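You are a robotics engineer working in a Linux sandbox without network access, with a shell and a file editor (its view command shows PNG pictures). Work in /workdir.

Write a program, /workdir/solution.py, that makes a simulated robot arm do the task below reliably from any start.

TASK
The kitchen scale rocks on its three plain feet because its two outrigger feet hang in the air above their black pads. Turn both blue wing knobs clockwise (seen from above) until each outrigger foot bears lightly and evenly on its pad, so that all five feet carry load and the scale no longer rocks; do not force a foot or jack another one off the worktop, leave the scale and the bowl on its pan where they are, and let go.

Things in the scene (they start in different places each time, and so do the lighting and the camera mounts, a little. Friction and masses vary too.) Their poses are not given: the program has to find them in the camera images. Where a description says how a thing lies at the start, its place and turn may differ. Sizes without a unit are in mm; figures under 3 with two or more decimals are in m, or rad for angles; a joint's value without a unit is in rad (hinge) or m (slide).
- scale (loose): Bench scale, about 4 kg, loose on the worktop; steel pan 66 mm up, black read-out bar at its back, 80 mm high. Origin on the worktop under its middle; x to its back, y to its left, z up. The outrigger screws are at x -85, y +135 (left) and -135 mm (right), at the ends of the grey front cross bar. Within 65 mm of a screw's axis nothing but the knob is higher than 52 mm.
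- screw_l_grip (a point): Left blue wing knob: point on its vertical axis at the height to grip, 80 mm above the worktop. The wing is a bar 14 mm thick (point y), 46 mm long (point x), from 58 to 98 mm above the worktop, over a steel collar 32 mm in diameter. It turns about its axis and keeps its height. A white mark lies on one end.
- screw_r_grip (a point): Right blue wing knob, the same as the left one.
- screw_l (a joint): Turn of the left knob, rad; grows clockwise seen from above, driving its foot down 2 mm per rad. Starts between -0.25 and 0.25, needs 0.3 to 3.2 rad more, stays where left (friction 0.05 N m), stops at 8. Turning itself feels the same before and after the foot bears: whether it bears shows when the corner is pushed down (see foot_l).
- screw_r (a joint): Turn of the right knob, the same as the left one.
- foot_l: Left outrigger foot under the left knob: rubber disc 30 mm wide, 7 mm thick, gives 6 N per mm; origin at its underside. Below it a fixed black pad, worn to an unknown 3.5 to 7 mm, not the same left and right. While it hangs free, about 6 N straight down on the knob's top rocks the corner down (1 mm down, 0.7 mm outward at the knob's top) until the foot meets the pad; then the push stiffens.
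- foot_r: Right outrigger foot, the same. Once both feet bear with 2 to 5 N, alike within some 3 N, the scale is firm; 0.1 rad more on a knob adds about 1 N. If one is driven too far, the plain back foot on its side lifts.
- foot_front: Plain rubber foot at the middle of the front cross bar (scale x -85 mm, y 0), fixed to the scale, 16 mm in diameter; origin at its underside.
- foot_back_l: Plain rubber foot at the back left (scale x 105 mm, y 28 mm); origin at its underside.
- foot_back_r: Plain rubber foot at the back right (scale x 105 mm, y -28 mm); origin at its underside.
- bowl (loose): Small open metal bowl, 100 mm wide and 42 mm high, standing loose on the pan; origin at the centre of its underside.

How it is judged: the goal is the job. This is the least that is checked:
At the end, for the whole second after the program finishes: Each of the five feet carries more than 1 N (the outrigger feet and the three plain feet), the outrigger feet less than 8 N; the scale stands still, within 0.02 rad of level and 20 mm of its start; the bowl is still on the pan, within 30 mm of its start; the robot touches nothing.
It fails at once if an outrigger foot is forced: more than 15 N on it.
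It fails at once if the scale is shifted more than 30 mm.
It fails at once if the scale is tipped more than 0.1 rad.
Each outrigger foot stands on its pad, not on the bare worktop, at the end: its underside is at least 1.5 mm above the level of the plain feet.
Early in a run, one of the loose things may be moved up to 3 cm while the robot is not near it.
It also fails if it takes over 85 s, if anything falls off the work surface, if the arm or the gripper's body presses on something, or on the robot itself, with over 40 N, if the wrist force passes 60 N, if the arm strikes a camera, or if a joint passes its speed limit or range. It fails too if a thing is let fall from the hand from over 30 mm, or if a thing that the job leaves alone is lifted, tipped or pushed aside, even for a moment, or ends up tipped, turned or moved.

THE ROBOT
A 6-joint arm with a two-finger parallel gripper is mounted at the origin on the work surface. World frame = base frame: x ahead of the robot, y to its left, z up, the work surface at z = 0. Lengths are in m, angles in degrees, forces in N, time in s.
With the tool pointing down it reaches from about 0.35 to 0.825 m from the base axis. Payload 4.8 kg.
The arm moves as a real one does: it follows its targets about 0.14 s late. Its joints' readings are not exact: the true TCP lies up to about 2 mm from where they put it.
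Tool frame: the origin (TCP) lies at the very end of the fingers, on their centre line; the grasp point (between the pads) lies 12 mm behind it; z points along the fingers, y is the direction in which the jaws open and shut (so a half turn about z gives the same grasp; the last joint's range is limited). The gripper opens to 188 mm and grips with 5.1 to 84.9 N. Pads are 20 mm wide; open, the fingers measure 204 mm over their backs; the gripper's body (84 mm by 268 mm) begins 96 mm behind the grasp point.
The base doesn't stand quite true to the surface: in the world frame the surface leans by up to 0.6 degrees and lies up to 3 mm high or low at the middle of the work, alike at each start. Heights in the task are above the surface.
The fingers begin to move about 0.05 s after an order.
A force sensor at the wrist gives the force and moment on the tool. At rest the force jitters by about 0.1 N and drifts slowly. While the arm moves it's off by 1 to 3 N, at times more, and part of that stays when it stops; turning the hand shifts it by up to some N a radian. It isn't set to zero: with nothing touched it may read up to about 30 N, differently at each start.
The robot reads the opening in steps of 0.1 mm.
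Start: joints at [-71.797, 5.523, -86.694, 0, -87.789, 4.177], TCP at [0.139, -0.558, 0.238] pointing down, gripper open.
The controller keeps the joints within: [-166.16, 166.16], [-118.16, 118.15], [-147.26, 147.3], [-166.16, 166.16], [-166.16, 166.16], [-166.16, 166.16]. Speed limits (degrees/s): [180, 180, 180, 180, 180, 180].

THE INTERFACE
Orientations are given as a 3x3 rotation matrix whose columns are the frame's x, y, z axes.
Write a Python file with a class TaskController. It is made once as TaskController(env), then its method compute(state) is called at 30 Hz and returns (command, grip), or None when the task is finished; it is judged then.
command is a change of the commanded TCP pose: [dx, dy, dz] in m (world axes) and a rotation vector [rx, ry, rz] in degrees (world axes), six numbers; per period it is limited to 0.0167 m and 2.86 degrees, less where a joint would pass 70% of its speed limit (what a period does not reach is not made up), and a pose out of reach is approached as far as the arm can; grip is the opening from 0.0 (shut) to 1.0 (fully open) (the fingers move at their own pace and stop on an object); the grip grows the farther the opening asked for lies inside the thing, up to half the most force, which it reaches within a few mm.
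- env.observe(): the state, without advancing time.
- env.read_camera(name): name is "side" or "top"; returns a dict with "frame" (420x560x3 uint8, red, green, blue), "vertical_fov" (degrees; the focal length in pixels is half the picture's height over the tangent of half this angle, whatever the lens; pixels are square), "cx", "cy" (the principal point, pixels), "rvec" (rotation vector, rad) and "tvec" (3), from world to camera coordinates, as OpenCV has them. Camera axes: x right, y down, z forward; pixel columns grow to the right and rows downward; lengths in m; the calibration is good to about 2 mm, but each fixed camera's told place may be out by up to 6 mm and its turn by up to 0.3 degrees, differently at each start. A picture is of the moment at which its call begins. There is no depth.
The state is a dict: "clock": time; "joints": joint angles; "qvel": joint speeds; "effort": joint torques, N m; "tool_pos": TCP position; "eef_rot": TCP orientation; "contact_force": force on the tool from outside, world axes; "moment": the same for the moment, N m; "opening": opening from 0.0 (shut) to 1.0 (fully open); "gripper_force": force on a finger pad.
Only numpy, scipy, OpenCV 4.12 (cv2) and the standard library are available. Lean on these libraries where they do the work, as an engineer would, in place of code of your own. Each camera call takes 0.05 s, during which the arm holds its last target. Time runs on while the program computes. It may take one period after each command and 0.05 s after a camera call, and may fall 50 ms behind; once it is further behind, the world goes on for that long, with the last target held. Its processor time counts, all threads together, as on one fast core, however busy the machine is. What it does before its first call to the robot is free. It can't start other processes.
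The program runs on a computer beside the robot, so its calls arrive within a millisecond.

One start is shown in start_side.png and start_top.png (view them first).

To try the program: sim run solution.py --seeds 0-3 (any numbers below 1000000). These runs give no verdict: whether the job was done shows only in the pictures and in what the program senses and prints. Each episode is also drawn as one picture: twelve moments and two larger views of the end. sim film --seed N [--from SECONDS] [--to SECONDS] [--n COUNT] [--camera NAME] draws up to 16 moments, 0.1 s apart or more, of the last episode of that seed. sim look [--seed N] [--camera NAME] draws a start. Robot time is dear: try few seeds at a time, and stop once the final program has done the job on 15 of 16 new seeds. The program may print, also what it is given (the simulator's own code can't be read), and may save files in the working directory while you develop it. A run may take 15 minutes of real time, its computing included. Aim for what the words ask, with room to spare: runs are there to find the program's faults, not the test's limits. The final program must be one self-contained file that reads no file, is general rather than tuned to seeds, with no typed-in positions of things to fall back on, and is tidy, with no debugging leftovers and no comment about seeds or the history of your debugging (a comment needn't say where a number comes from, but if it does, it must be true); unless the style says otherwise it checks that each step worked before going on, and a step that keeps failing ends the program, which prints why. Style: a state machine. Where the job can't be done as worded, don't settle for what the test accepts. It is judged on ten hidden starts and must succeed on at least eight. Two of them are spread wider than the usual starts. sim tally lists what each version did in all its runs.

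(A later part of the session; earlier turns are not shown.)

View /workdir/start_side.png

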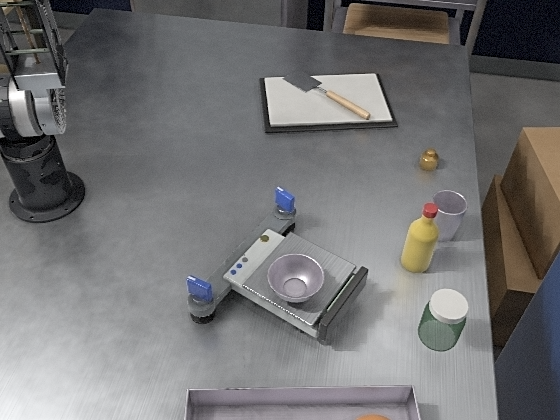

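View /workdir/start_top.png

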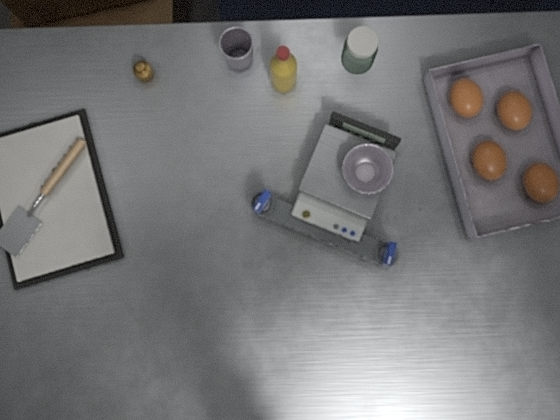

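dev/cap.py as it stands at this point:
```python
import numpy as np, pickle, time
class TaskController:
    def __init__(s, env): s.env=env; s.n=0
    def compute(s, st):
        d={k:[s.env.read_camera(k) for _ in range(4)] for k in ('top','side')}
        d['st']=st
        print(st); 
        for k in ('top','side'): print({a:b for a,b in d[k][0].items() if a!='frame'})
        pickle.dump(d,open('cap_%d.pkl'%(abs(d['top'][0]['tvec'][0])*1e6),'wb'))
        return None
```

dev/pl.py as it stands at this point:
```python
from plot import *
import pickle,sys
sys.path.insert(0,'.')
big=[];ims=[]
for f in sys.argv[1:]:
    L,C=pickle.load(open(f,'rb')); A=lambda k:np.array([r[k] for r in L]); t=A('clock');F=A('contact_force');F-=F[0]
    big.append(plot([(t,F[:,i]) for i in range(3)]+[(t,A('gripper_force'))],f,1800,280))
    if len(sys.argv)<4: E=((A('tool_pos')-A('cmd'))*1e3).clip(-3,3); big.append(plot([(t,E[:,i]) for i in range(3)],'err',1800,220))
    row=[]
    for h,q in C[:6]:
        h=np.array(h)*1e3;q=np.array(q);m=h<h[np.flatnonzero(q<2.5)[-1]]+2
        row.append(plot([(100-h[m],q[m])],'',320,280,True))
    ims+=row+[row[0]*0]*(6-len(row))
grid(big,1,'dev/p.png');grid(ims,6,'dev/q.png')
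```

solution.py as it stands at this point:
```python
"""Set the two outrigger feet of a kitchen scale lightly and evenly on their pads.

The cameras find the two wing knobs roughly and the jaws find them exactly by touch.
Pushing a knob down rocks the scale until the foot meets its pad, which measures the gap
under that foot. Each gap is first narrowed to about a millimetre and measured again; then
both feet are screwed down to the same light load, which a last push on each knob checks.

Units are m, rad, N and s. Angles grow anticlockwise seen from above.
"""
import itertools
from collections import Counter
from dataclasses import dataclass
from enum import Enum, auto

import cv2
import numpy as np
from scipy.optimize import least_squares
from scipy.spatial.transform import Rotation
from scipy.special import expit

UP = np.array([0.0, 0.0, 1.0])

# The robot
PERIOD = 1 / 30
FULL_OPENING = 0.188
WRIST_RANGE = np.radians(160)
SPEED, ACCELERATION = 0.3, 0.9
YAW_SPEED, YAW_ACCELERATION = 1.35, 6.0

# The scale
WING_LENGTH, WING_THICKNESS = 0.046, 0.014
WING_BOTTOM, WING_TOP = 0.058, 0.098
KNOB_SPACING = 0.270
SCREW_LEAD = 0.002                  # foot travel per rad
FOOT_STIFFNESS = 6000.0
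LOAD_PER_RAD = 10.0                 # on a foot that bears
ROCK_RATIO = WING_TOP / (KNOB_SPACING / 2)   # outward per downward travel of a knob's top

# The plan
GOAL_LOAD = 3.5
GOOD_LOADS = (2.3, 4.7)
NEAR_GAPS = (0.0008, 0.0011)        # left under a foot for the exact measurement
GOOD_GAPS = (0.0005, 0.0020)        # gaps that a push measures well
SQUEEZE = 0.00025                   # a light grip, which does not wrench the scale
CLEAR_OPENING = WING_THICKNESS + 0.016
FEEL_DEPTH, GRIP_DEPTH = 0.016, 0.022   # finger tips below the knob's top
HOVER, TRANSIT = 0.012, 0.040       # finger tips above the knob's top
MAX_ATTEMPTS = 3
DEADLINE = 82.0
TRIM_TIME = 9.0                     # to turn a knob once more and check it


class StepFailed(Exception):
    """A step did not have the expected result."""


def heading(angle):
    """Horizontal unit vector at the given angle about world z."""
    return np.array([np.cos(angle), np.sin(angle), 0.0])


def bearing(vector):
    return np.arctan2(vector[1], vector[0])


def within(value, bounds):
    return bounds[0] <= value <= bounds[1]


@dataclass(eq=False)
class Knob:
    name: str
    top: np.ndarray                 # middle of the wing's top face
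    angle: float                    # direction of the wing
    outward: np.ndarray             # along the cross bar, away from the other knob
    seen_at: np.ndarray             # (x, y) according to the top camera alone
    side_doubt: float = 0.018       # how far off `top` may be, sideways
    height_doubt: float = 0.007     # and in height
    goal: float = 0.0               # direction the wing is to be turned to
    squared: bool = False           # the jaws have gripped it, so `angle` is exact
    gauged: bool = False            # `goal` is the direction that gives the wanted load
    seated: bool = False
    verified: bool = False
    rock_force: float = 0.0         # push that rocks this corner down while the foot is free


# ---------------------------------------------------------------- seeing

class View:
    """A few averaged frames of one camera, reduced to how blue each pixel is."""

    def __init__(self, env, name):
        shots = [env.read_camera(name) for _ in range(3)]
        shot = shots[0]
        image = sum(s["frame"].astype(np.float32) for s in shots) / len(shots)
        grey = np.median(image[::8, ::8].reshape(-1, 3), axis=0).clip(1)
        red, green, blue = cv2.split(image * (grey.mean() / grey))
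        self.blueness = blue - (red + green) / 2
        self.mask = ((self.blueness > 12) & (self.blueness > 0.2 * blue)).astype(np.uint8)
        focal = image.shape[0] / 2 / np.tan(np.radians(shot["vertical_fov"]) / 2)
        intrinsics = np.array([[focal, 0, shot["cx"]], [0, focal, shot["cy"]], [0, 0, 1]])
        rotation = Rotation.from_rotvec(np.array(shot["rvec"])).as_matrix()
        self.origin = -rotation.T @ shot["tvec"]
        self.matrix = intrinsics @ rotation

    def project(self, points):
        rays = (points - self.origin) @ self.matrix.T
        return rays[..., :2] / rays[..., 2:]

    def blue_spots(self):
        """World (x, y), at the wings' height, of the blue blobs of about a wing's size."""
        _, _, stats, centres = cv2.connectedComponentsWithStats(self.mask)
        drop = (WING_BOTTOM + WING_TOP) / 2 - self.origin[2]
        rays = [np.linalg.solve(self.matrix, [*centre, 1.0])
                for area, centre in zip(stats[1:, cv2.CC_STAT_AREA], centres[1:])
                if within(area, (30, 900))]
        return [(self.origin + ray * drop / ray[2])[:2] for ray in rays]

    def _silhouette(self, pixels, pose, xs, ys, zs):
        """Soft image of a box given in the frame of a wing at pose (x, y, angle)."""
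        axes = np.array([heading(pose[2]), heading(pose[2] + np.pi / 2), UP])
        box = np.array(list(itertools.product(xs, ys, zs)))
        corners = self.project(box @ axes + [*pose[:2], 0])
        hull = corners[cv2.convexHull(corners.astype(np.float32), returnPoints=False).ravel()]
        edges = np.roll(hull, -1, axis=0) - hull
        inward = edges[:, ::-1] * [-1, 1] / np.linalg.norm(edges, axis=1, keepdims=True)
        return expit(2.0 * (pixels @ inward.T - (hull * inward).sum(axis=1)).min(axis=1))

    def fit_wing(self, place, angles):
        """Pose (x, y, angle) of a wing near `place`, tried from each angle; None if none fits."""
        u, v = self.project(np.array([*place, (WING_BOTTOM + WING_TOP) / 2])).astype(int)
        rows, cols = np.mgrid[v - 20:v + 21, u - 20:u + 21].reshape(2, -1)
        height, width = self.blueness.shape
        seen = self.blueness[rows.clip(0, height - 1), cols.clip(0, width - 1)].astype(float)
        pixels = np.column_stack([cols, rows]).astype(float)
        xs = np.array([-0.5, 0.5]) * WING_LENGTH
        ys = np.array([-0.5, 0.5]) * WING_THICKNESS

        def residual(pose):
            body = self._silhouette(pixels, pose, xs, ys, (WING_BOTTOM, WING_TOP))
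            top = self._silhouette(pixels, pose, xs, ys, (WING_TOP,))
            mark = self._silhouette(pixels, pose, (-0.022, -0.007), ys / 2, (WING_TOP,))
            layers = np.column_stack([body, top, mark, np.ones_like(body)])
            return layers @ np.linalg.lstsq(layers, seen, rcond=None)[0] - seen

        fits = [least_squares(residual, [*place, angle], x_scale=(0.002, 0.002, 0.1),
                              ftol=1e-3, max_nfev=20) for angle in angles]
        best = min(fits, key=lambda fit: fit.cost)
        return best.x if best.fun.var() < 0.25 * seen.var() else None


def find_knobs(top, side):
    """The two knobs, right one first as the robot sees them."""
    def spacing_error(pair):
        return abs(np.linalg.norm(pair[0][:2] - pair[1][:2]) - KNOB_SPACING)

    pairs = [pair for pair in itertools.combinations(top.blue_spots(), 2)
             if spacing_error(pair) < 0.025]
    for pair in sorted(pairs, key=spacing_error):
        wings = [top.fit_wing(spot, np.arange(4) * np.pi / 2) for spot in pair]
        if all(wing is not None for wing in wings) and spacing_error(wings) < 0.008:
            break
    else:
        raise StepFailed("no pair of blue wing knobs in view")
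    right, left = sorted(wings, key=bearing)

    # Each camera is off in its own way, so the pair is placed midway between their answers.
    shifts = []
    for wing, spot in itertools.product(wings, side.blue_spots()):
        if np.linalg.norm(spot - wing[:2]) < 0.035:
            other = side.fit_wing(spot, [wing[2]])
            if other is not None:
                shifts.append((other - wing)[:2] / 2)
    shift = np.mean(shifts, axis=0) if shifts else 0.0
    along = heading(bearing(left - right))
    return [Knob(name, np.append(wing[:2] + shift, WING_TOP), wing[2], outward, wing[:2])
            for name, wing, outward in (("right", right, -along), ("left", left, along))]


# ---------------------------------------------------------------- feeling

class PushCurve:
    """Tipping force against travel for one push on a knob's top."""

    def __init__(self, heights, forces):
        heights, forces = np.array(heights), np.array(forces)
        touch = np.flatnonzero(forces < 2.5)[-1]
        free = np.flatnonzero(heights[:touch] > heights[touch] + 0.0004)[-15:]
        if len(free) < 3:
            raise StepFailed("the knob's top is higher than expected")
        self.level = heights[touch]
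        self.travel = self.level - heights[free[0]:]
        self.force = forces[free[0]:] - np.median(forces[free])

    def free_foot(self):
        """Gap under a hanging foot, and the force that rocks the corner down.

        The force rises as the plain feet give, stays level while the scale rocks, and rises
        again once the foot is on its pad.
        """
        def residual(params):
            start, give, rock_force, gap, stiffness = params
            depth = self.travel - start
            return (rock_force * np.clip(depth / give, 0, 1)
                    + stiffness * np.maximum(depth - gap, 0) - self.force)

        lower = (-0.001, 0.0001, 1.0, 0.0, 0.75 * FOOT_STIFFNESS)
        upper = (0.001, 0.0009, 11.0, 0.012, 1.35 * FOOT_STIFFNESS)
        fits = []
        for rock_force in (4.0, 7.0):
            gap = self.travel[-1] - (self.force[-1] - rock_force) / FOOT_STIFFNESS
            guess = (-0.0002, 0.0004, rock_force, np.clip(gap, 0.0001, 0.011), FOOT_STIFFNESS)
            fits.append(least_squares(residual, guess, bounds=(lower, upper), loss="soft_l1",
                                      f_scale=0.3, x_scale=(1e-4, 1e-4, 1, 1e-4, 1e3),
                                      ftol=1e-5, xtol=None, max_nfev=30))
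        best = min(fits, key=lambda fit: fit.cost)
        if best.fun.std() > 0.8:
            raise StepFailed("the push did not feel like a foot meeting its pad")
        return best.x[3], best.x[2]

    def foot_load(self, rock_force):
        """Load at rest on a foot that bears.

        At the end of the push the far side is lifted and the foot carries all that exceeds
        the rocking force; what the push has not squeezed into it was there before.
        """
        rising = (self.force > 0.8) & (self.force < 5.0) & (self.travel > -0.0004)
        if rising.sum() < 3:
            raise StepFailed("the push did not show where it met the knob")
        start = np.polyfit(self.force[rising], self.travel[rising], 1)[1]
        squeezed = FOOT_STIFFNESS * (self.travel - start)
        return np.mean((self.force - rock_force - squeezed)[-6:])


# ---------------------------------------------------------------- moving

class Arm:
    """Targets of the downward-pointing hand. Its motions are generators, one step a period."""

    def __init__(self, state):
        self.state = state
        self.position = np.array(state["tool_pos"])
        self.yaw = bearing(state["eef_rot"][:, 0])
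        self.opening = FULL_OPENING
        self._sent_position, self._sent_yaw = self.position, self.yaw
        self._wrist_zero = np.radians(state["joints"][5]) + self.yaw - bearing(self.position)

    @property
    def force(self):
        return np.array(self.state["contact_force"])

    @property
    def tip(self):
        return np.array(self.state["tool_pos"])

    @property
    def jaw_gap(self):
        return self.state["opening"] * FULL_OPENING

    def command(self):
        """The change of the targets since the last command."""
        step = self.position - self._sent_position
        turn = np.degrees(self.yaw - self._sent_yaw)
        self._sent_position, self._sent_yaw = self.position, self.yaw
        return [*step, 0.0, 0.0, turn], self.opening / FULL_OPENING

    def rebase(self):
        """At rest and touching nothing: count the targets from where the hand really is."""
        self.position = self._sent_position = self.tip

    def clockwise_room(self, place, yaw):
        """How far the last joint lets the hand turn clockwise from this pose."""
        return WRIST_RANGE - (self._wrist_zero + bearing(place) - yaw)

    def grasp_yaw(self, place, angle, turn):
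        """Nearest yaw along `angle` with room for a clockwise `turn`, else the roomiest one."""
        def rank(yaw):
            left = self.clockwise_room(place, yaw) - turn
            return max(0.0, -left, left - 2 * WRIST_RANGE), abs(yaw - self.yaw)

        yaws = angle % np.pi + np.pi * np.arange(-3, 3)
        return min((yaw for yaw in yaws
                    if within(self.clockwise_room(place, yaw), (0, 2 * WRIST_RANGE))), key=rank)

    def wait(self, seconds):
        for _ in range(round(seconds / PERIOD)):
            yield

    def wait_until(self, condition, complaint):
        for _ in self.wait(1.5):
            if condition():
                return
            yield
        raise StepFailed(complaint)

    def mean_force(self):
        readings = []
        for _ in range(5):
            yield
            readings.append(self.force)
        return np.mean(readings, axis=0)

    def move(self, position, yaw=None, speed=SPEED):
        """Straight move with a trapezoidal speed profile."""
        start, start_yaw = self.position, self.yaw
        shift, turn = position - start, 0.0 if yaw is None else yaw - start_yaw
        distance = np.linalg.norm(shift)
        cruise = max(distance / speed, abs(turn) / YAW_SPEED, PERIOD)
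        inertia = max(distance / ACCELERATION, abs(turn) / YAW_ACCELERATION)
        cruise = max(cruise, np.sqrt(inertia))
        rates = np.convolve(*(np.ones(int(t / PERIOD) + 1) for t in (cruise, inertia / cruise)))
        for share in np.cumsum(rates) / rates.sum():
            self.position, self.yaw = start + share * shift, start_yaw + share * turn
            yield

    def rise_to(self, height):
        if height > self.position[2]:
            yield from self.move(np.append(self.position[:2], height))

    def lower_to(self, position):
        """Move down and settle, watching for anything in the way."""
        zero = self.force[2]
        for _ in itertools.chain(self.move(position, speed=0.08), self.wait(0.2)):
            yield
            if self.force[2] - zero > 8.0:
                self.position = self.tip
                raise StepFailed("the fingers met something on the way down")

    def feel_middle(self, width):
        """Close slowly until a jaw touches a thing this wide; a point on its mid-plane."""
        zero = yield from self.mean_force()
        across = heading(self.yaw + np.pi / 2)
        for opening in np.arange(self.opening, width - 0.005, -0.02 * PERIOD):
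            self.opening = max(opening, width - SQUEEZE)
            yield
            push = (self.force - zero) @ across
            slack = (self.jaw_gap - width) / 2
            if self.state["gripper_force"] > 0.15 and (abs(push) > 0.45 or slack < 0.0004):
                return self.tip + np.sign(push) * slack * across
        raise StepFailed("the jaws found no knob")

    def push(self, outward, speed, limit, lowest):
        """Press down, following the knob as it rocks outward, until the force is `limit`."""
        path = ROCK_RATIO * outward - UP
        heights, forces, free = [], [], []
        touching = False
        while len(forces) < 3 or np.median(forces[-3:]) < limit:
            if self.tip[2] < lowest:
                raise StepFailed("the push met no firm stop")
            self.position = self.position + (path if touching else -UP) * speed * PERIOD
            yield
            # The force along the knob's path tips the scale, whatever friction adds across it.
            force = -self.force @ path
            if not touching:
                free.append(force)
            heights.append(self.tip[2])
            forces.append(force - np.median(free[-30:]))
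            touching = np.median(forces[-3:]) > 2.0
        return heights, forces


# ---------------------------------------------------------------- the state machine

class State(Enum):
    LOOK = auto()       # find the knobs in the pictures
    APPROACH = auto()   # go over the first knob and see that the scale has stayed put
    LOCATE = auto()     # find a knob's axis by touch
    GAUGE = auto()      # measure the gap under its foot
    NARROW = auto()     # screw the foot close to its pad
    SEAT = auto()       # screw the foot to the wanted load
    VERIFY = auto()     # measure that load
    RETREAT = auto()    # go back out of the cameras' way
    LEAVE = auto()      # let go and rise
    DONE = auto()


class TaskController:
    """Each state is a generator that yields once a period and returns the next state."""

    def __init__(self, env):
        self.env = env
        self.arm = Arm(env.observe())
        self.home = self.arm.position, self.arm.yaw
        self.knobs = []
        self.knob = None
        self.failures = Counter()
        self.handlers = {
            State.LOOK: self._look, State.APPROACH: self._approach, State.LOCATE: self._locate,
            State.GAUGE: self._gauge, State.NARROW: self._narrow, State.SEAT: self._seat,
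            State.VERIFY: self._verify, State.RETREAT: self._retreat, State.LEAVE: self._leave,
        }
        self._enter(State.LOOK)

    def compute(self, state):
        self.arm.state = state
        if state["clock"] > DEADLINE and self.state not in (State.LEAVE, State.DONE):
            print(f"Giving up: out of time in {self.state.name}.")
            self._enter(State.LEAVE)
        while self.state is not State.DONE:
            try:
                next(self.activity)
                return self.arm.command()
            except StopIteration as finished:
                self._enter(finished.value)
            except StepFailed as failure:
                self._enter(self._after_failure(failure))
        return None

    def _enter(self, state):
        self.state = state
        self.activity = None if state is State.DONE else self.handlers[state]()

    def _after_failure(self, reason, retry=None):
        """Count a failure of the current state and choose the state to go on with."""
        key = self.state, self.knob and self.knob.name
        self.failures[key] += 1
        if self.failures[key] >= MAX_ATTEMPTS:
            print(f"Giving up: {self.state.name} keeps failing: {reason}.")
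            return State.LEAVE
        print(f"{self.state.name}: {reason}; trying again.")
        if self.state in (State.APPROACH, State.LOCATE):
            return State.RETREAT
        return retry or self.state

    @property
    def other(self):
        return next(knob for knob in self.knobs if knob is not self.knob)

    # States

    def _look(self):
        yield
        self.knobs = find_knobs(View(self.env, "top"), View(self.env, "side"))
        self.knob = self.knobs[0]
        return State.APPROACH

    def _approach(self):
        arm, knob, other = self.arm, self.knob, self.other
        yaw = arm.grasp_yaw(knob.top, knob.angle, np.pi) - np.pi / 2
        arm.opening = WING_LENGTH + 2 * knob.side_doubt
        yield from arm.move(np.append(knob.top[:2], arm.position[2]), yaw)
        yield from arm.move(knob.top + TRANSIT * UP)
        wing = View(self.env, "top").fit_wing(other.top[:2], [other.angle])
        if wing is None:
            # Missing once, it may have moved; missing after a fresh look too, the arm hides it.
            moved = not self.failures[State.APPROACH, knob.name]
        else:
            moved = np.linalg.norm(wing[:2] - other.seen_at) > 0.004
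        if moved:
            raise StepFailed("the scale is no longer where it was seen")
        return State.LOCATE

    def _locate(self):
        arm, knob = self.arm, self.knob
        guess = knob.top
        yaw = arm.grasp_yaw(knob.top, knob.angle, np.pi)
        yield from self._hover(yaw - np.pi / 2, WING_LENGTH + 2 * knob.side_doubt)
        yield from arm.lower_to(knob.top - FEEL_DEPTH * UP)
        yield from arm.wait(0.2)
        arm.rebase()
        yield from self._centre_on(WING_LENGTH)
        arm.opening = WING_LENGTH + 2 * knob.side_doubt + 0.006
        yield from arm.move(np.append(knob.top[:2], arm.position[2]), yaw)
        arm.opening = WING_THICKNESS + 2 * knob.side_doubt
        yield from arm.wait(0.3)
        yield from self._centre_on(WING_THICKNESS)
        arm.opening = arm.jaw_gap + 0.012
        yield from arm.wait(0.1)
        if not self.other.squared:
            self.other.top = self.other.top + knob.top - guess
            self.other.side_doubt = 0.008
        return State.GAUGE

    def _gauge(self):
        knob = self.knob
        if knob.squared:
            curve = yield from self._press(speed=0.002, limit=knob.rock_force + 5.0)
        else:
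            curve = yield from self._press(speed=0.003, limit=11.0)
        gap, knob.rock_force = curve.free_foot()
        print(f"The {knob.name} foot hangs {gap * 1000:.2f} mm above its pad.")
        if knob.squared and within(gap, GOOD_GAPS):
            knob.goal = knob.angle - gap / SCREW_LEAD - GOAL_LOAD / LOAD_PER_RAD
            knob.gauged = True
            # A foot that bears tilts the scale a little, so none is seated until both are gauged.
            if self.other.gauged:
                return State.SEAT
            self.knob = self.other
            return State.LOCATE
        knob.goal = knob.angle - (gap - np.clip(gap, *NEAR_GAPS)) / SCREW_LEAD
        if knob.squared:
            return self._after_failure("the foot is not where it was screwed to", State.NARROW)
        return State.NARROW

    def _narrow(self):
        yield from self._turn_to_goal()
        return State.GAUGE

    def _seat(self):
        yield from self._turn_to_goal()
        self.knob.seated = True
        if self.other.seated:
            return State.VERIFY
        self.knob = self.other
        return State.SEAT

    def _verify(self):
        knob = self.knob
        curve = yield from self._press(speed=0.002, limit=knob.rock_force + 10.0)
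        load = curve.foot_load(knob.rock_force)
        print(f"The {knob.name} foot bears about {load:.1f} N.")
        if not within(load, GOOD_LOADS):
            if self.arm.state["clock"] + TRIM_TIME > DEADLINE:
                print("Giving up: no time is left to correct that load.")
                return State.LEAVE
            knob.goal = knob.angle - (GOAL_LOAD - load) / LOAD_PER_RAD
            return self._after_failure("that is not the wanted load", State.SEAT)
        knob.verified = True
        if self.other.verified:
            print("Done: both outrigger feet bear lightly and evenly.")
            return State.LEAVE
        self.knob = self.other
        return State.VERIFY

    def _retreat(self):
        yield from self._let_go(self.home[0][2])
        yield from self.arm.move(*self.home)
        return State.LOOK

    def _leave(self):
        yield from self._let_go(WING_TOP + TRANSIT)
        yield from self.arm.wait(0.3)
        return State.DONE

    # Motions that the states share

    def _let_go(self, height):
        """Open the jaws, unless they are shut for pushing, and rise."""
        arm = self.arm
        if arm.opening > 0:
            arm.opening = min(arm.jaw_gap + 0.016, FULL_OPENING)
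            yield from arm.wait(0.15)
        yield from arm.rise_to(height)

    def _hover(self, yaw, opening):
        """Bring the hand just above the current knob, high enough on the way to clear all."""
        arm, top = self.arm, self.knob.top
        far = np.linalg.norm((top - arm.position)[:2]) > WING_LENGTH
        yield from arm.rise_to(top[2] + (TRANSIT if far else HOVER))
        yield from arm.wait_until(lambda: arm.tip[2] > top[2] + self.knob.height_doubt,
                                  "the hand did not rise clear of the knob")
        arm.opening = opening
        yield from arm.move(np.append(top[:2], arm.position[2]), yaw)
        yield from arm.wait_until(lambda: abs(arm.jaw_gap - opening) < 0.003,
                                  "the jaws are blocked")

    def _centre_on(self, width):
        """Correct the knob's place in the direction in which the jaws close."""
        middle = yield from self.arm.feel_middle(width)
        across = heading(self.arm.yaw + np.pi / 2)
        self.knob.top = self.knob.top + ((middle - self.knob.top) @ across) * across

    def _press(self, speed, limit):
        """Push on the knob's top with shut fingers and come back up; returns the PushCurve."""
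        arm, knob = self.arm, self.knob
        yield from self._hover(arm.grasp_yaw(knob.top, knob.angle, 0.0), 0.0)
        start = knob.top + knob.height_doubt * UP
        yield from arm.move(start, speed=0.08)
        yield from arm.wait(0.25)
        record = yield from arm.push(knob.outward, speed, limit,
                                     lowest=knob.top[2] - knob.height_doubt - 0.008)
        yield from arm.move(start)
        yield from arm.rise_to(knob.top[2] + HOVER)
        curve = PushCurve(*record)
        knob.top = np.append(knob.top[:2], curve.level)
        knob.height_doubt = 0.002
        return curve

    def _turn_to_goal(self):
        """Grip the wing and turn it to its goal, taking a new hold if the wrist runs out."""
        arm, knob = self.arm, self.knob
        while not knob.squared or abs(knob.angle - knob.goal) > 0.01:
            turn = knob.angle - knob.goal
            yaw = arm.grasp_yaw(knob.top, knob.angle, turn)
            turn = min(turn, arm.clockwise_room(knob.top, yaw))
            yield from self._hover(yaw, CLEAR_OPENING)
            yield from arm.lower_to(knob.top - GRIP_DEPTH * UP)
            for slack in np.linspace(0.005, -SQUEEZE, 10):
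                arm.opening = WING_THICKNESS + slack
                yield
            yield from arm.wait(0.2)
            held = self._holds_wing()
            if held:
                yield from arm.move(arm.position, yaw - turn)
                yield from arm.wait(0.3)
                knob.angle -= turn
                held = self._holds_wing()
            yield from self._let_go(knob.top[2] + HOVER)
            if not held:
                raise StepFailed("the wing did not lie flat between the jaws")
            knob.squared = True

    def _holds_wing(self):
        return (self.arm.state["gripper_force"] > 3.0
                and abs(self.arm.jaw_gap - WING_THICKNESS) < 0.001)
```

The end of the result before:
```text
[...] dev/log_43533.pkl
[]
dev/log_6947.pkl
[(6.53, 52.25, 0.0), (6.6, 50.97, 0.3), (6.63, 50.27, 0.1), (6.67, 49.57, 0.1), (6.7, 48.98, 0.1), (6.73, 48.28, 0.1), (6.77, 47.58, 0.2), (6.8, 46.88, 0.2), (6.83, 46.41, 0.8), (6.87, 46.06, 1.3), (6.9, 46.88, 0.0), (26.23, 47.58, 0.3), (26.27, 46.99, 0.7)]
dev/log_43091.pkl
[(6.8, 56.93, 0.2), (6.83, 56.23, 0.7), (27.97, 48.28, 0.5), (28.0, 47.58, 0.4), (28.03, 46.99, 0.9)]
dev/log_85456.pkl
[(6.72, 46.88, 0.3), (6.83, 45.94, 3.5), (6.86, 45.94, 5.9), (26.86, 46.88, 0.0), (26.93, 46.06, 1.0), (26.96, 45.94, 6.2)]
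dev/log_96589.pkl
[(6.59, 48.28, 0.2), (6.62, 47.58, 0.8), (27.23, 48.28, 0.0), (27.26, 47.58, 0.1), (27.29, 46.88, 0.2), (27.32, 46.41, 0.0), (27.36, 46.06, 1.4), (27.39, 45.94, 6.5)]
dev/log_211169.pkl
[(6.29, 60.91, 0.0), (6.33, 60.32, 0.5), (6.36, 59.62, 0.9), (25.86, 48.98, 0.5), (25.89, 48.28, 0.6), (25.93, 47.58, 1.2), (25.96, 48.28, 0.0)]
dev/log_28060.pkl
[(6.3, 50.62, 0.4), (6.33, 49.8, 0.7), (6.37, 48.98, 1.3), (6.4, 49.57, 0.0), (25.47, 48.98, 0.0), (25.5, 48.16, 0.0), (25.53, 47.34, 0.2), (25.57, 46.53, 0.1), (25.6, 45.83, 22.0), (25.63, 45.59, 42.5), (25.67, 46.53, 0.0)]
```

```bash
cd /workdir; cat solution.py dev/wrap.py | sed 's/^DEADLINE = 82.0/DEADLINE = 21.5/' > dev/logged.py; cat >> dev/logged.py <<'E'
_fw=View.fit_wing
def _f(s,p,a):
    r=_fw(s,p,a); print('fit',s.origin.round(2),p,r); return r
View.fit_wing=_f
E
sim run dev/logged.py --seeds 103; mv log_*.pkl dev; sim run dev/cap.py --seeds 103 >/dev/null; mv cap_*.pkl dev/cap_z103.pkl; python3 dev/tv.py
```

View /workdir/dev/crops.png

```text
seed 103: ran (23.47 s, 0.51 s of it while the program computed)
  peaks (forces smoothed over 0.04 s; joint_speed as a share of its limit): {'wrist_N': 3.41, 'joint_speed': 0.44}
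  printed:
    fit [ 0.37 -0.03  1.21] [ 0.50217172 -0.10229733] [ 0.49890712 -0.10253178  0.52583567]
    fit [ 0.37 -0.03  1.21] [0.40520331 0.14979117] [0.40152685 0.14809957 0.45478404]
    fit [ 0.64 -0.82  0.9 ] [ 0.49141674 -0.10056703] [ 0.48998167 -0.10263658  0.55894459]
    fit [ 0.64 -0.82  0.9 ] [0.39097705 0.15425832] [0.3896691  0.15353679 0.50907284]
    fit [ 0.37 -0.03  1.21] [0.39633105 0.14943267] [0.40160219 0.14823775 0.44056352]
       LOCATE [ 493.71 -101.2    98.  ] 0.53 0.0
    LOCATE: the jaws found no knob; trying again.
    fit [ 0.37 -0.03  1.21] [ 0.50203852 -0.10224296] [ 0.49888221 -0.10257346  0.52669355]
    fit [ 0.37 -0.03  1.21] [0.40498435 0.14976654] [0.40152028 0.14808667 0.45487783]
    fit [ 0.64 -0.82  0.9 ] [ 0.49152079 -0.10066861] [ 0.48989636 -0.10275248  0.56957879]
    fit [ 0.64 -0.82  0.9 ] [0.39092193 0.15392906] [0.38971948 0.15333815 0.51954046]
    fit [ 0.37 -0.03  1.21] [0.39632362 0.14935478] [0.40158167 0.14826007 0.4391742 ]
       LOCATE [ 493.69 -101.31   98.  ] 0.53 0.0
       GAUGE [ 499.64 -114.64   98.  ] 0.53 0.0
    Giving up: out of time in GAUGE.
    log_43533.pkl LOO 0.0 APP 0.0 LOC 3.5 RET 7.1 LOO 10.4 APP 10.4 LOC 13.9 GAU 19.6 LEA 21.5 DON 22.2
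seed 103 drawn, picture: /workdir/pics/film_20_103.png
1 run
   [ 538.  -237.6   -3.7] 0.94 [ 539.8 -237.2   -4.9] 0.93 9.149497324269483
   [492.3  28.3   3.6] 0.93 [495.3  27.6   2.7] 0.93 9.149497324269483
   [ 447.5 -103.7  -13.7] 0.94 [ 441.2 -104.1  -23.3] 0.91 -22.94041918196887
   [554.1 144.2 -29.4] 0.95 [546.8 145.1 -37.5] 0.94 -22.94041918196887
   [ 532.5 -181.6   14.2] 0.94 [ 539.2 -196.7   12.2] 0.93 11.602995347952467
   [476.8  81.3  16.3] 0.94 [483.3  68.6  13.8] 0.95 11.602995347952467
   [ 461.7 -143.1  -12.9] 0.93 [ 460.9 -141.8  -15.6] 0.91 -9.476306654008116
   [505.3 123.6  -7.1] 0.94 [503.7 128.2  -9.5] 0.93 -9.476306654008116
   [ 498.9 -102.5   30.2] 0.93 [ 490.  -102.7   32.8] 0.91 21.100307302226284
   [401.5 148.1  26.1] 0.94 [389.7 153.4  29.8] 0.95 21.100307302226284
```

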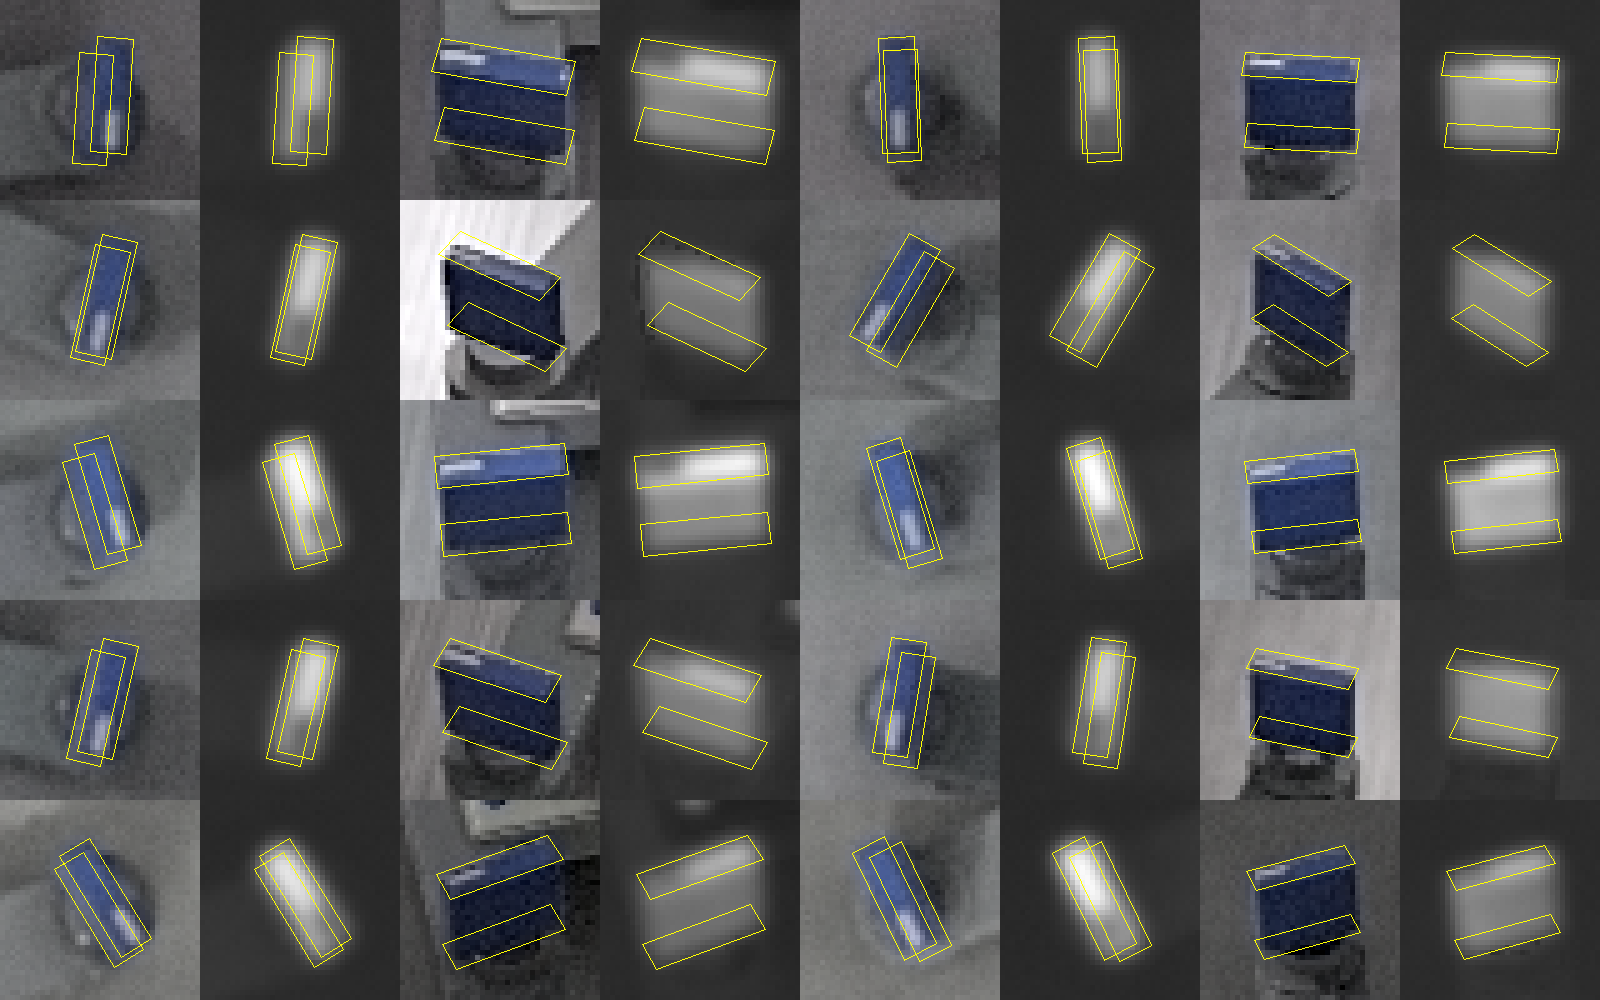

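```bash
cd /workdir; python3 - <<'E'
s=open('solution.py').read()
def r(a,b):
    global s
    assert s.count(a)==1,a
    s=s.replace(a,b)
r("    side_doubt: float = 0.018       # how far off `top` may be, sideways\n    height_doubt: float = 0.007     # and in height","    height_doubt: float = 0.007     # how far off the height of `top` may be")
r("MAX_ATTEMPTS = 3","SEEN_DOUBT, FELT_DOUBT = 0.024, 0.008   # error of a knob's place before and after a first touch\nMAX_ATTEMPTS = 3")
r("""        yaw = arm.grasp_yaw(knob.top, knob.angle, np.pi) - np.pi / 2
        arm.opening = WING_LENGTH + 2 * knob.side_doubt
""","""        yaw = arm.grasp_yaw(knob.top, knob.angle, np.pi)
        arm.opening = WING_THICKNESS + 2 * SEEN_DOUBT
""")
a=s.index("    def _locate(self):");b=s.index("    def _gauge(self):")
s=s[:a]+'''    def _locate(self):
        arm, knob, other = self.arm, self.knob, self.other
        guess = knob.top
        on_faces = arm.grasp_yaw(knob.top, knob.angle, np.pi)
        on_ends = on_faces - np.pi / 2
        if other.squared:
            touches = [(on_ends, WING_LENGTH, FELT_DOUBT)]
        else:
            # Going by the cameras alone, the jaws could miss the wing's narrow ends.
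            touches = [(on_faces, WING_THICKNESS, SEEN_DOUBT), (on_ends, WING_LENGTH, SEEN_DOUBT)]
        touches.append((on_faces, WING_THICKNESS, FELT_DOUBT))

        yaw, width, doubt = touches[0]
        yield from self._hover(yaw, width + 2 * doubt)
        yield from arm.lower_to(knob.top - FEEL_DEPTH * UP)
        yield from arm.wait(0.2)
        arm.rebase()
        yield from self._centre_on(width)
        for yaw, width, doubt in touches[1:]:
            arm.opening = WING_LENGTH + 2 * doubt + 0.006
            yield from arm.move(np.append(knob.top[:2], arm.position[2]))
            yield from arm.move(arm.position, yaw)
            arm.opening = width + 2 * doubt
            yield from arm.wait(0.3)
            yield from self._centre_on(width)
        if not other.squared:
            other.top = other.top + knob.top - guess
        return State.GAUGE

'''+s[b:]
r("""            arm.opening = WING_LENGTH + 2 * doubt + 0.006
            yield from arm.move(np.append(knob.top[:2], arm.position[2]))
""","""            yield from arm.move(np.append(knob.top[:2], arm.position[2]))
            arm.opening = max(arm.opening, WING_LENGTH + 2 * doubt + 0.006)
""")
r('''        middle = yield from self.arm.feel_middle(width)
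        across = heading(self.arm.yaw + np.pi / 2)
        self.knob.top = self.knob.top + ((middle - self.knob.top) @ across) * across
''','''        arm, knob = self.arm, self.knob
        middle = yield from arm.feel_middle(width)
        across = heading(arm.yaw + np.pi / 2)
        knob.top = knob.top + ((middle - knob.top) @ across) * across
        arm.opening = arm.jaw_gap + 0.012
        yield from arm.wait(0.1)
''')
open('solution.py','w').write(s)
E
cat solution.py dev/wrap.py > dev/logged.py; sim run dev/logged.py --seeds 103
# exercise the correction branch: seat the right foot 0.17 rad short on purpose
cat >> dev/logged.py <<'E'
    def _seat(s):
        if not s.knob.seated and s.knob.name=='right': s.knob.goal+=0.17
        return (yield from super()._seat())
E
sim run dev/logged.py --seeds 7;  python3 dev/pl.py $(ls -tr log_*.pkl); mv log_*.pkl dev/
```

View /workdir/dev/p.png

```text
seed 103: ran (64.87 s, 0.28 s of it while the program computed)
  peaks (forces smoothed over 0.04 s; joint_speed as a share of its limit): {'wrist_N': 17.93, 'joint_speed': 0.63}
  printed:
       LOCATE [ 493.71 -101.2    98.  ] 0.53 0.0
       GAUGE [ 499.73 -114.67   98.  ] 0.53 0.0
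    The right foot hangs 2.83 mm above its pad.
       GAUGE [ 499.73 -114.67   98.41] -0.34 4.55
    The right foot hangs 1.35 mm above its pad.
       LOCATE [402.35 135.96  98.  ] 0.45 0.0
       GAUGE [402.57 137.89  98.  ] 0.45 0.0
    The left foot hangs 3.25 mm above its pad.
       GAUGE [402.57 137.89  99.55] -0.62 4.93
    The left foot hangs 1.32 mm above its pad.
       VERIFY [ 499.73 -114.67   98.39] -1.36 4.46
    The right foot bears about 3.2 N.
       VERIFY [402.57 137.89  99.53] -1.63 4.77
    The left foot bears about 3.1 N.
    Done: both outrigger feet bear lightly and evenly.
    log_43533.pkl LOO 0.0 APP 0.0 LOC 3.5 GAU 13.7 NAR 18.9 GAU 22.1 LOC 25.7 GAU 32.5 NAR 37.9 GAU 41.3 SEA 45.3 SEA 48.5 VER 53.5 VER 57.2 LEA 62.9 DON 63.6
seed 103 drawn, picture: /workdir/pics/film_22_103.png
1 run
seed 7: ran (73.88 s, 0.36 s of it while the program computed)
  peaks (forces smoothed over 0.04 s; joint_speed as a share of its limit): {'wrist_N': 16.0, 'joint_speed': 0.45}
  printed:
       LOCATE [434.6    0.95  98.  ] -0.49 0.0
       GAUGE [ 4.3666e+02 -1.8000e-01  9.8000e+01] -0.49 0.0
    The right foot hangs 2.32 mm above its pad.
       GAUGE [ 4.3666e+02 -1.8000e-01  9.8940e+01] -1.11 4.69
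    The right foot hangs 1.33 mm above its pad.
       LOCATE [557.64 239.63  98.  ] -0.42 0.0
       GAUGE [560.28 240.39  98.  ] -0.42 0.0
    The left foot hangs 3.92 mm above its pad.
       GAUGE [560.28 240.39  99.6 ] -1.83 4.84
    The left foot hangs 1.53 mm above its pad.
       VERIFY [ 4.3666e+02 -1.8000e-01  9.8920e+01] -1.95 4.15
    The right foot bears about 2.1 N.
    VERIFY: that is not the wanted load; trying again.
       VERIFY [ 4.3666e+02 -1.8000e-01  9.8960e+01] -2.09 4.15
    The right foot bears about 3.0 N.
       VERIFY [560.28 240.39  99.62] -2.94 4.56
    The left foot bears about 2.4 N.
    Done: both outrigger feet bear lightly and evenly.
    log_50632.pkl LOO 0.0 APP 0.0 LOC 4.5 GAU 16.0 NAR 21.2 GAU 24.2 LOC 28.0 GAU 34.6 NAR 39.8 GAU 43.4 SEA 47.2 SEA 50.6 VER 55.5 SEA 59.4 VER 62.0 VER 65.8 LEA 71.9 DON 72.6
seed 7 drawn, picture: /workdir/pics/film_23_7.png
1 run
```

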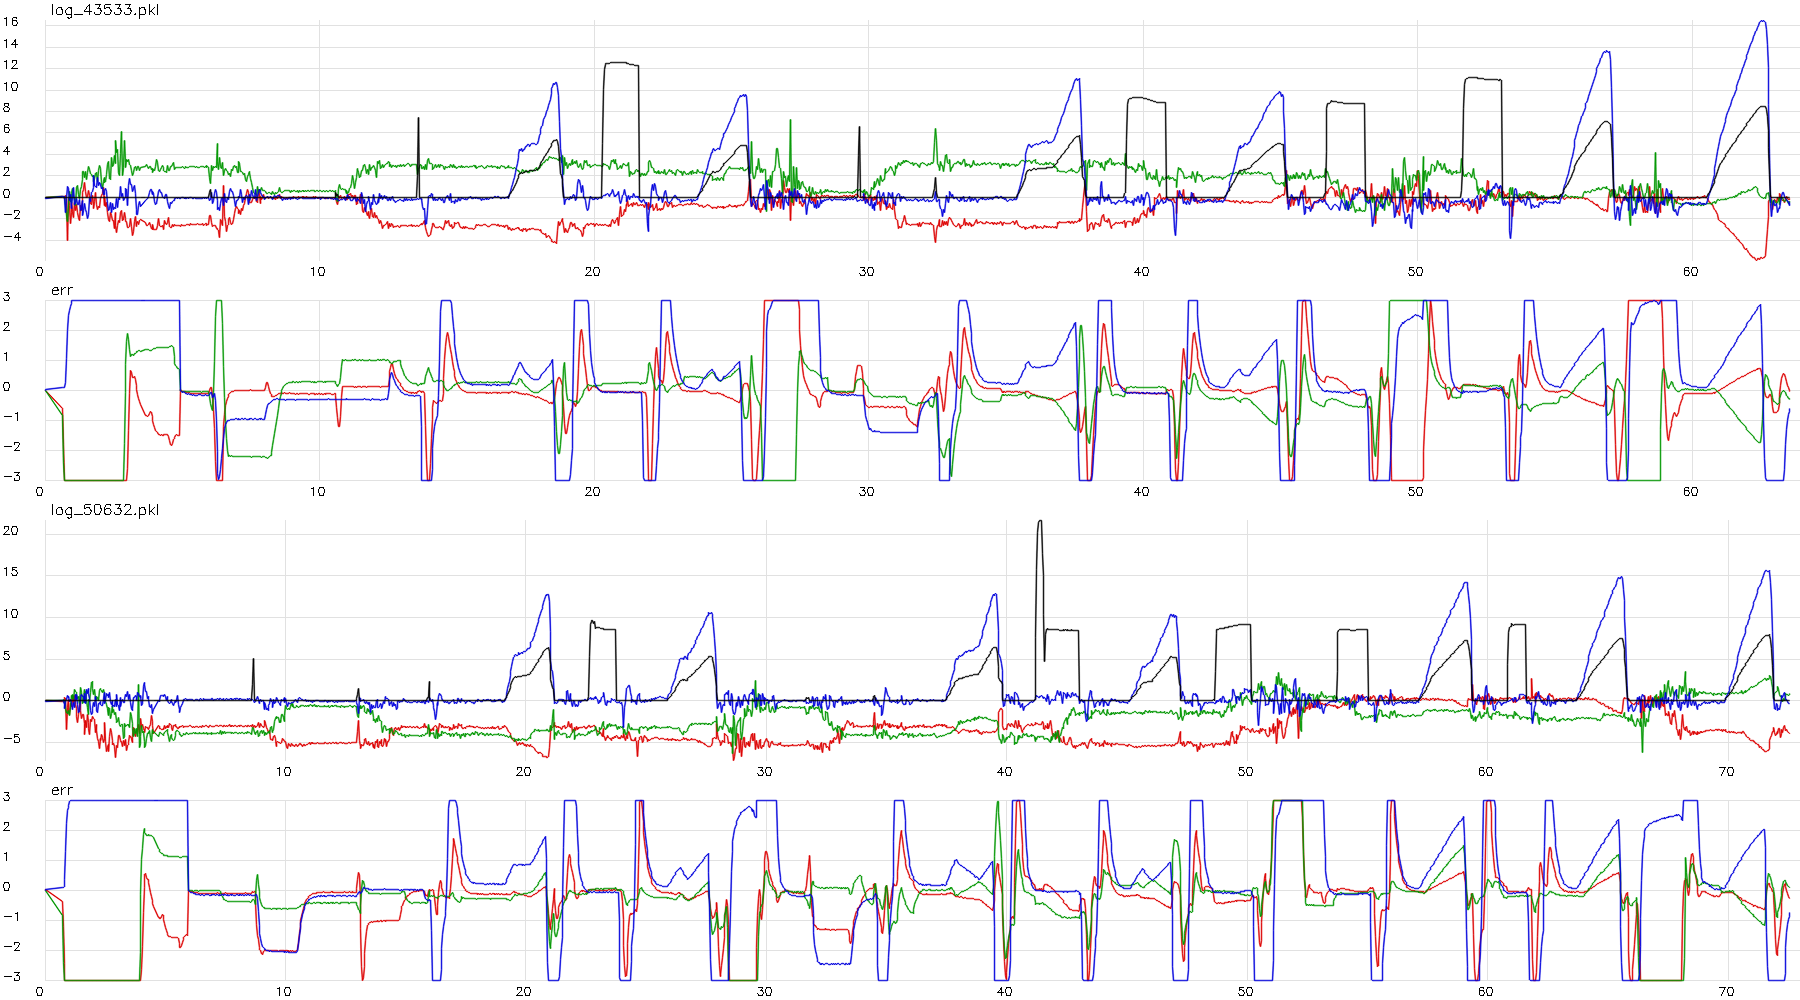

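```bash
cd /workdir; sim run solution.py --seeds 200-207 | grep -v printed: | sed 's/(forces.*limit)//'
```

```text
seed 200: ran (67.37 s, 0.28 s of it while the program computed)
  peaks : {'wrist_N': 16.93, 'joint_speed': 0.47}
    The right foot hangs 3.08 mm above its pad.
    The right foot hangs 1.42 mm above its pad.
    The left foot hangs 2.28 mm above its pad.
    The left foot hangs 1.21 mm above its pad.
    The right foot bears about 3.1 N.
    The left foot bears about 3.5 N.
    Done: both outrigger feet bear lightly and evenly.
seed 201: ran (64.95 s, 0.23 s of it while the program computed)
  peaks : {'wrist_N': 14.47, 'joint_speed': 0.58}
    The right foot hangs 1.13 mm above its pad.
    The right foot hangs 1.08 mm above its pad.
    The left foot hangs 3.18 mm above its pad.
    The left foot hangs 1.42 mm above its pad.
    The right foot bears about 3.5 N.
    The left foot bears about 3.3 N.
    Done: both outrigger feet bear lightly and evenly.
seed 202: ran (64.13 s, 0.28 s of it while the program computed)
  peaks : {'wrist_N': 14.72, 'joint_speed': 0.44}
    The right foot hangs 1.11 mm above its pad.
    The right foot hangs 1.08 mm above its pad.
    The left foot hangs 2.15 mm above its pad.
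    The left foot hangs 1.22 mm above its pad.
    The right foot bears about 3.3 N.
    The left foot bears about 3.5 N.
    Done: both outrigger feet bear lightly and evenly.
seed 203: ran (63.95 s, 0.23 s of it while the program computed)
  peaks : {'wrist_N': 17.75, 'joint_speed': 0.6}
    The right foot hangs 0.76 mm above its pad.
    The right foot hangs 0.78 mm above its pad.
    The left foot hangs 2.28 mm above its pad.
    The left foot hangs 1.25 mm above its pad.
    The right foot bears about 3.6 N.
    The left foot bears about 3.3 N.
    Done: both outrigger feet bear lightly and evenly.
seed 204: ran (67.6 s, 0.25 s of it while the program computed)
  peaks : {'wrist_N': 14.71, 'joint_speed': 0.61}
    The right foot hangs 1.79 mm above its pad.
    The right foot hangs 1.18 mm above its pad.
    The left foot hangs 3.95 mm above its pad.
    The left foot hangs 1.46 mm above its pad.
    The right foot bears about 3.3 N.
    The left foot bears about 2.5 N.
    Done: both outrigger feet bear lightly and evenly.
seed 205: ran (64.22 s, 0.27 s of it while the program computed)
  peaks : {'wrist_N': 16.55, 'joint_speed': 0.6}
    The right foot hangs 0.59 mm above its pad.
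    The right foot hangs 0.71 mm above its pad.
    The left foot hangs 2.17 mm above its pad.
    The left foot hangs 1.19 mm above its pad.
    The right foot bears about 3.6 N.
    The left foot bears about 3.1 N.
    Done: both outrigger feet bear lightly and evenly.
seed 206: ran (63.51 s, 0.26 s of it while the program computed)
  peaks : {'wrist_N': 17.06, 'joint_speed': 0.57}
    The right foot hangs 1.12 mm above its pad.
    The right foot hangs 1.11 mm above its pad.
    The left foot hangs 1.01 mm above its pad.
    The left foot hangs 1.03 mm above its pad.
    The right foot bears about 3.1 N.
    The left foot bears about 3.1 N.
    Done: both outrigger feet bear lightly and evenly.
seed 207: ran (63.83 s, 0.28 s of it while the program computed)
  peaks : {'wrist_N': 19.7, 'joint_speed': 0.6}
    The right foot hangs 0.96 mm above its pad.
    The right foot hangs 0.96 mm above its pad.
    The left foot hangs 1.70 mm above its pad.
    The left foot hangs 1.18 mm above its pad.
    The right foot bears about 3.3 N.
    The left foot bears about 2.9 N.
    Done: both outrigger feet bear lightly and evenly.
seed 200 drawn, picture: /workdir/pics/film_31_200.png
seed 201 drawn, picture: /workdir/pics/film_31_201.png
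seed 202 drawn, picture: /workdir/pics/film_31_202.png
seed 203 drawn, picture: /workdir/pics/film_31_203.png
seed 204 drawn, picture: /workdir/pics/film_31_204.png
seed 205 drawn, picture: /workdir/pics/film_31_205.png
seed 206 drawn, picture: /workdir/pics/film_31_206.png
seed 207 drawn, picture: /workdir/pics/film_31_207.png
8 run
```

```bash
cd /workdir; sim run solution.py --seeds 208-215 | grep -v printed: | sed 's/(forces.*limit)//'; sim tally
```

View /workdir/pics/film_31_207.png

```text
seed 208: ran (65.19 s, 0.24 s of it while the program computed)
  peaks : {'wrist_N': 18.32, 'joint_speed': 0.44}
    The right foot hangs 3.19 mm above its pad.
    The right foot hangs 1.38 mm above its pad.
    The left foot hangs 0.91 mm above its pad.
    The left foot hangs 0.90 mm above its pad.
    The right foot bears about 3.1 N.
    The left foot bears about 3.2 N.
    Done: both outrigger feet bear lightly and evenly.
seed 209: ran (66.03 s, 0.24 s of it while the program computed)
  peaks : {'wrist_N': 17.0, 'joint_speed': 0.44}
    The right foot hangs 2.88 mm above its pad.
    The right foot hangs 1.31 mm above its pad.
    The left foot hangs 1.21 mm above its pad.
    The left foot hangs 1.14 mm above its pad.
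    The right foot bears about 3.5 N.
    The left foot bears about 2.9 N.
    Done: both outrigger feet bear lightly and evenly.
seed 210: ran (66.03 s, 0.28 s of it while the program computed)
  peaks : {'wrist_N': 17.25, 'joint_speed': 0.44}
    The right foot hangs 2.37 mm above its pad.
    The right foot hangs 1.27 mm above its pad.
    The left foot hangs 2.46 mm above its pad.
    The left foot hangs 1.24 mm above its pad.
    The right foot bears about 3.3 N.
    The left foot bears about 3.2 N.
    Done: both outrigger feet bear lightly and evenly.
seed 211: ran (63.57 s, 0.32 s of it while the program computed)
  peaks : {'wrist_N': 19.52, 'joint_speed': 0.59}
    The right foot hangs 2.25 mm above its pad.
    The right foot hangs 1.19 mm above its pad.
    The left foot hangs 1.09 mm above its pad.
    The left foot hangs 1.10 mm above its pad.
    The right foot bears about 3.2 N.
    The left foot bears about 3.4 N.
    Done: both outrigger feet bear lightly and evenly.
seed 212: ran (65.24 s, 0.26 s of it while the program computed)
  peaks : {'wrist_N': 17.05, 'joint_speed': 0.44}
    The right foot hangs 1.34 mm above its pad.
    The right foot hangs 1.18 mm above its pad.
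    The left foot hangs 1.12 mm above its pad.
    The left foot hangs 1.12 mm above its pad.
    The right foot bears about 3.3 N.
    The left foot bears about 3.3 N.
    Done: both outrigger feet bear lightly and evenly.
seed 213: ran (65.89 s, 0.31 s of it while the program computed)
  peaks : {'wrist_N': 15.07, 'joint_speed': 0.44}
    The right foot hangs 3.30 mm above its pad.
    The right foot hangs 1.40 mm above its pad.
    The left foot hangs 1.47 mm above its pad.
    The left foot hangs 1.15 mm above its pad.
    The right foot bears about 3.2 N.
    The left foot bears about 3.3 N.
    Done: both outrigger feet bear lightly and evenly.
seed 214: ran (63.68 s, 0.26 s of it while the program computed)
  peaks : {'wrist_N': 18.36, 'joint_speed': 0.63}
    The right foot hangs 1.52 mm above its pad.
    The right foot hangs 1.20 mm above its pad.
    The left foot hangs 0.95 mm above its pad.
    The left foot hangs 0.93 mm above its pad.
    The right foot bears about 3.4 N.
    The left foot bears about 3.3 N.
    Done: both outrigger feet bear lightly and evenly.
seed 215: ran (65.23 s, 0.25 s of it while the program computed)
  peaks : {'wrist_N': 18.14, 'joint_speed': 0.5}
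    The right foot hangs 2.60 mm above its pad.
    The right foot hangs 1.23 mm above its pad.
    The left foot hangs 2.07 mm above its pad.
    The left foot hangs 1.21 mm above its pad.
    The right foot bears about 3.2 N.
    The left foot bears about 2.9 N.
    Done: both outrigger feet bear lightly and evenly.
seed 208 drawn, picture: /workdir/pics/film_39_208.png
seed 209 drawn, picture: /workdir/pics/film_39_209.png
seed 210 drawn, picture: /workdir/pics/film_39_210.png
seed 211 drawn, picture: /workdir/pics/film_39_211.png
seed 212 drawn, picture: /workdir/pics/film_39_212.png
seed 213 drawn, picture: /workdir/pics/film_39_213.png
seed 214 drawn, picture: /workdir/pics/film_39_214.png
seed 215 drawn, picture: /workdir/pics/film_39_215.png
8 run
version 1, dev/cap.py: 5 runs, on seeds 0-3,103; peak wrist force 0 N, highest fall 0 mm, largest shift of a thing to be left alone 0 mm
version 2, dev/exp.py: 1 runs, on seeds 1; peak wrist force 13 N, highest fall 0 mm, largest shift of a thing to be left alone 2 mm
version 3, dev/logged.py: 2 runs, on seeds 0-1; peak wrist force 18 N, highest fall 0 mm, largest shift of a thing to be left alone 0 mm
version 4, dev/logged.py: 5 runs, on seeds 2-6; peak wrist force 17 N, highest fall 0 mm, largest shift of a thing to be left alone 0 mm
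version 5, solution.py: 6 runs, on seeds 100-105; peak wrist force 19 N, highest fall 0 mm, largest shift of a thing to be left alone 0 mm
version 6, dev/logged.py: 1 runs, on seeds 103; peak wrist force 6 N, highest fall 0 mm, largest shift of a thing to be left alone 0 mm
version 7, dev/logged.py: 1 runs, on seeds 103; peak wrist force 3 N, highest fall 0 mm, largest shift of a thing to be left alone 0 mm
version 8, dev/logged.py: 1 runs, on seeds 103; peak wrist force 18 N, highest fall 0 mm, largest shift of a thing to be left alone 0 mm
version 9, dev/logged.py: 1 runs, on seeds 7; peak wrist force 16 N, highest fall 0 mm, largest shift of a thing to be left alone 0 mm
version 10, solution.py as it stands: 16 runs, on seeds 200-215; peak wrist force 20 N, highest fall 0 mm, largest shift of a thing to be left alone 0 mm
```

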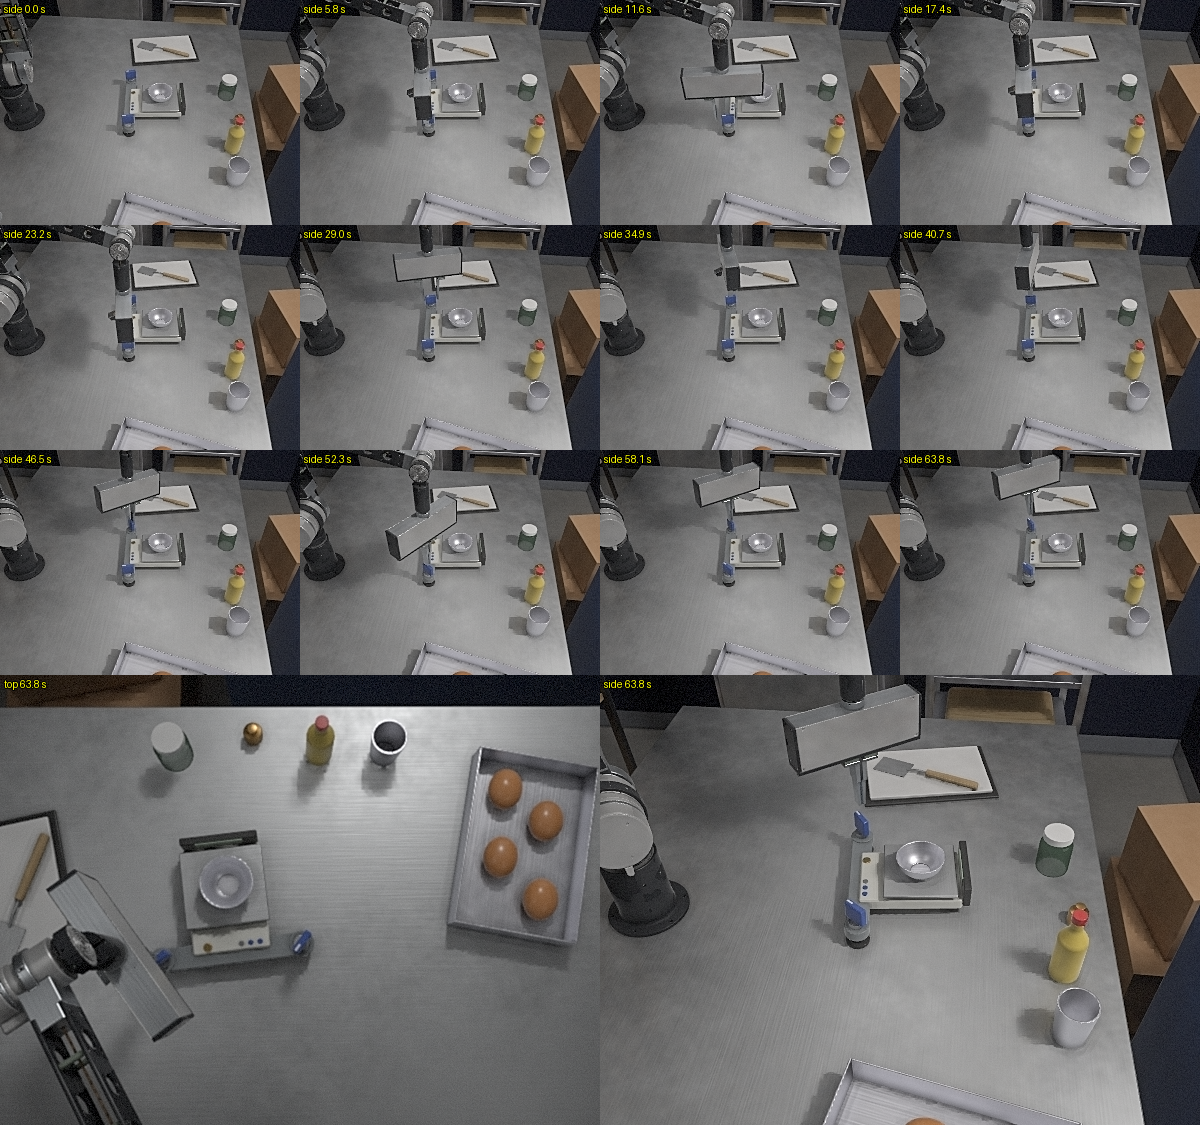

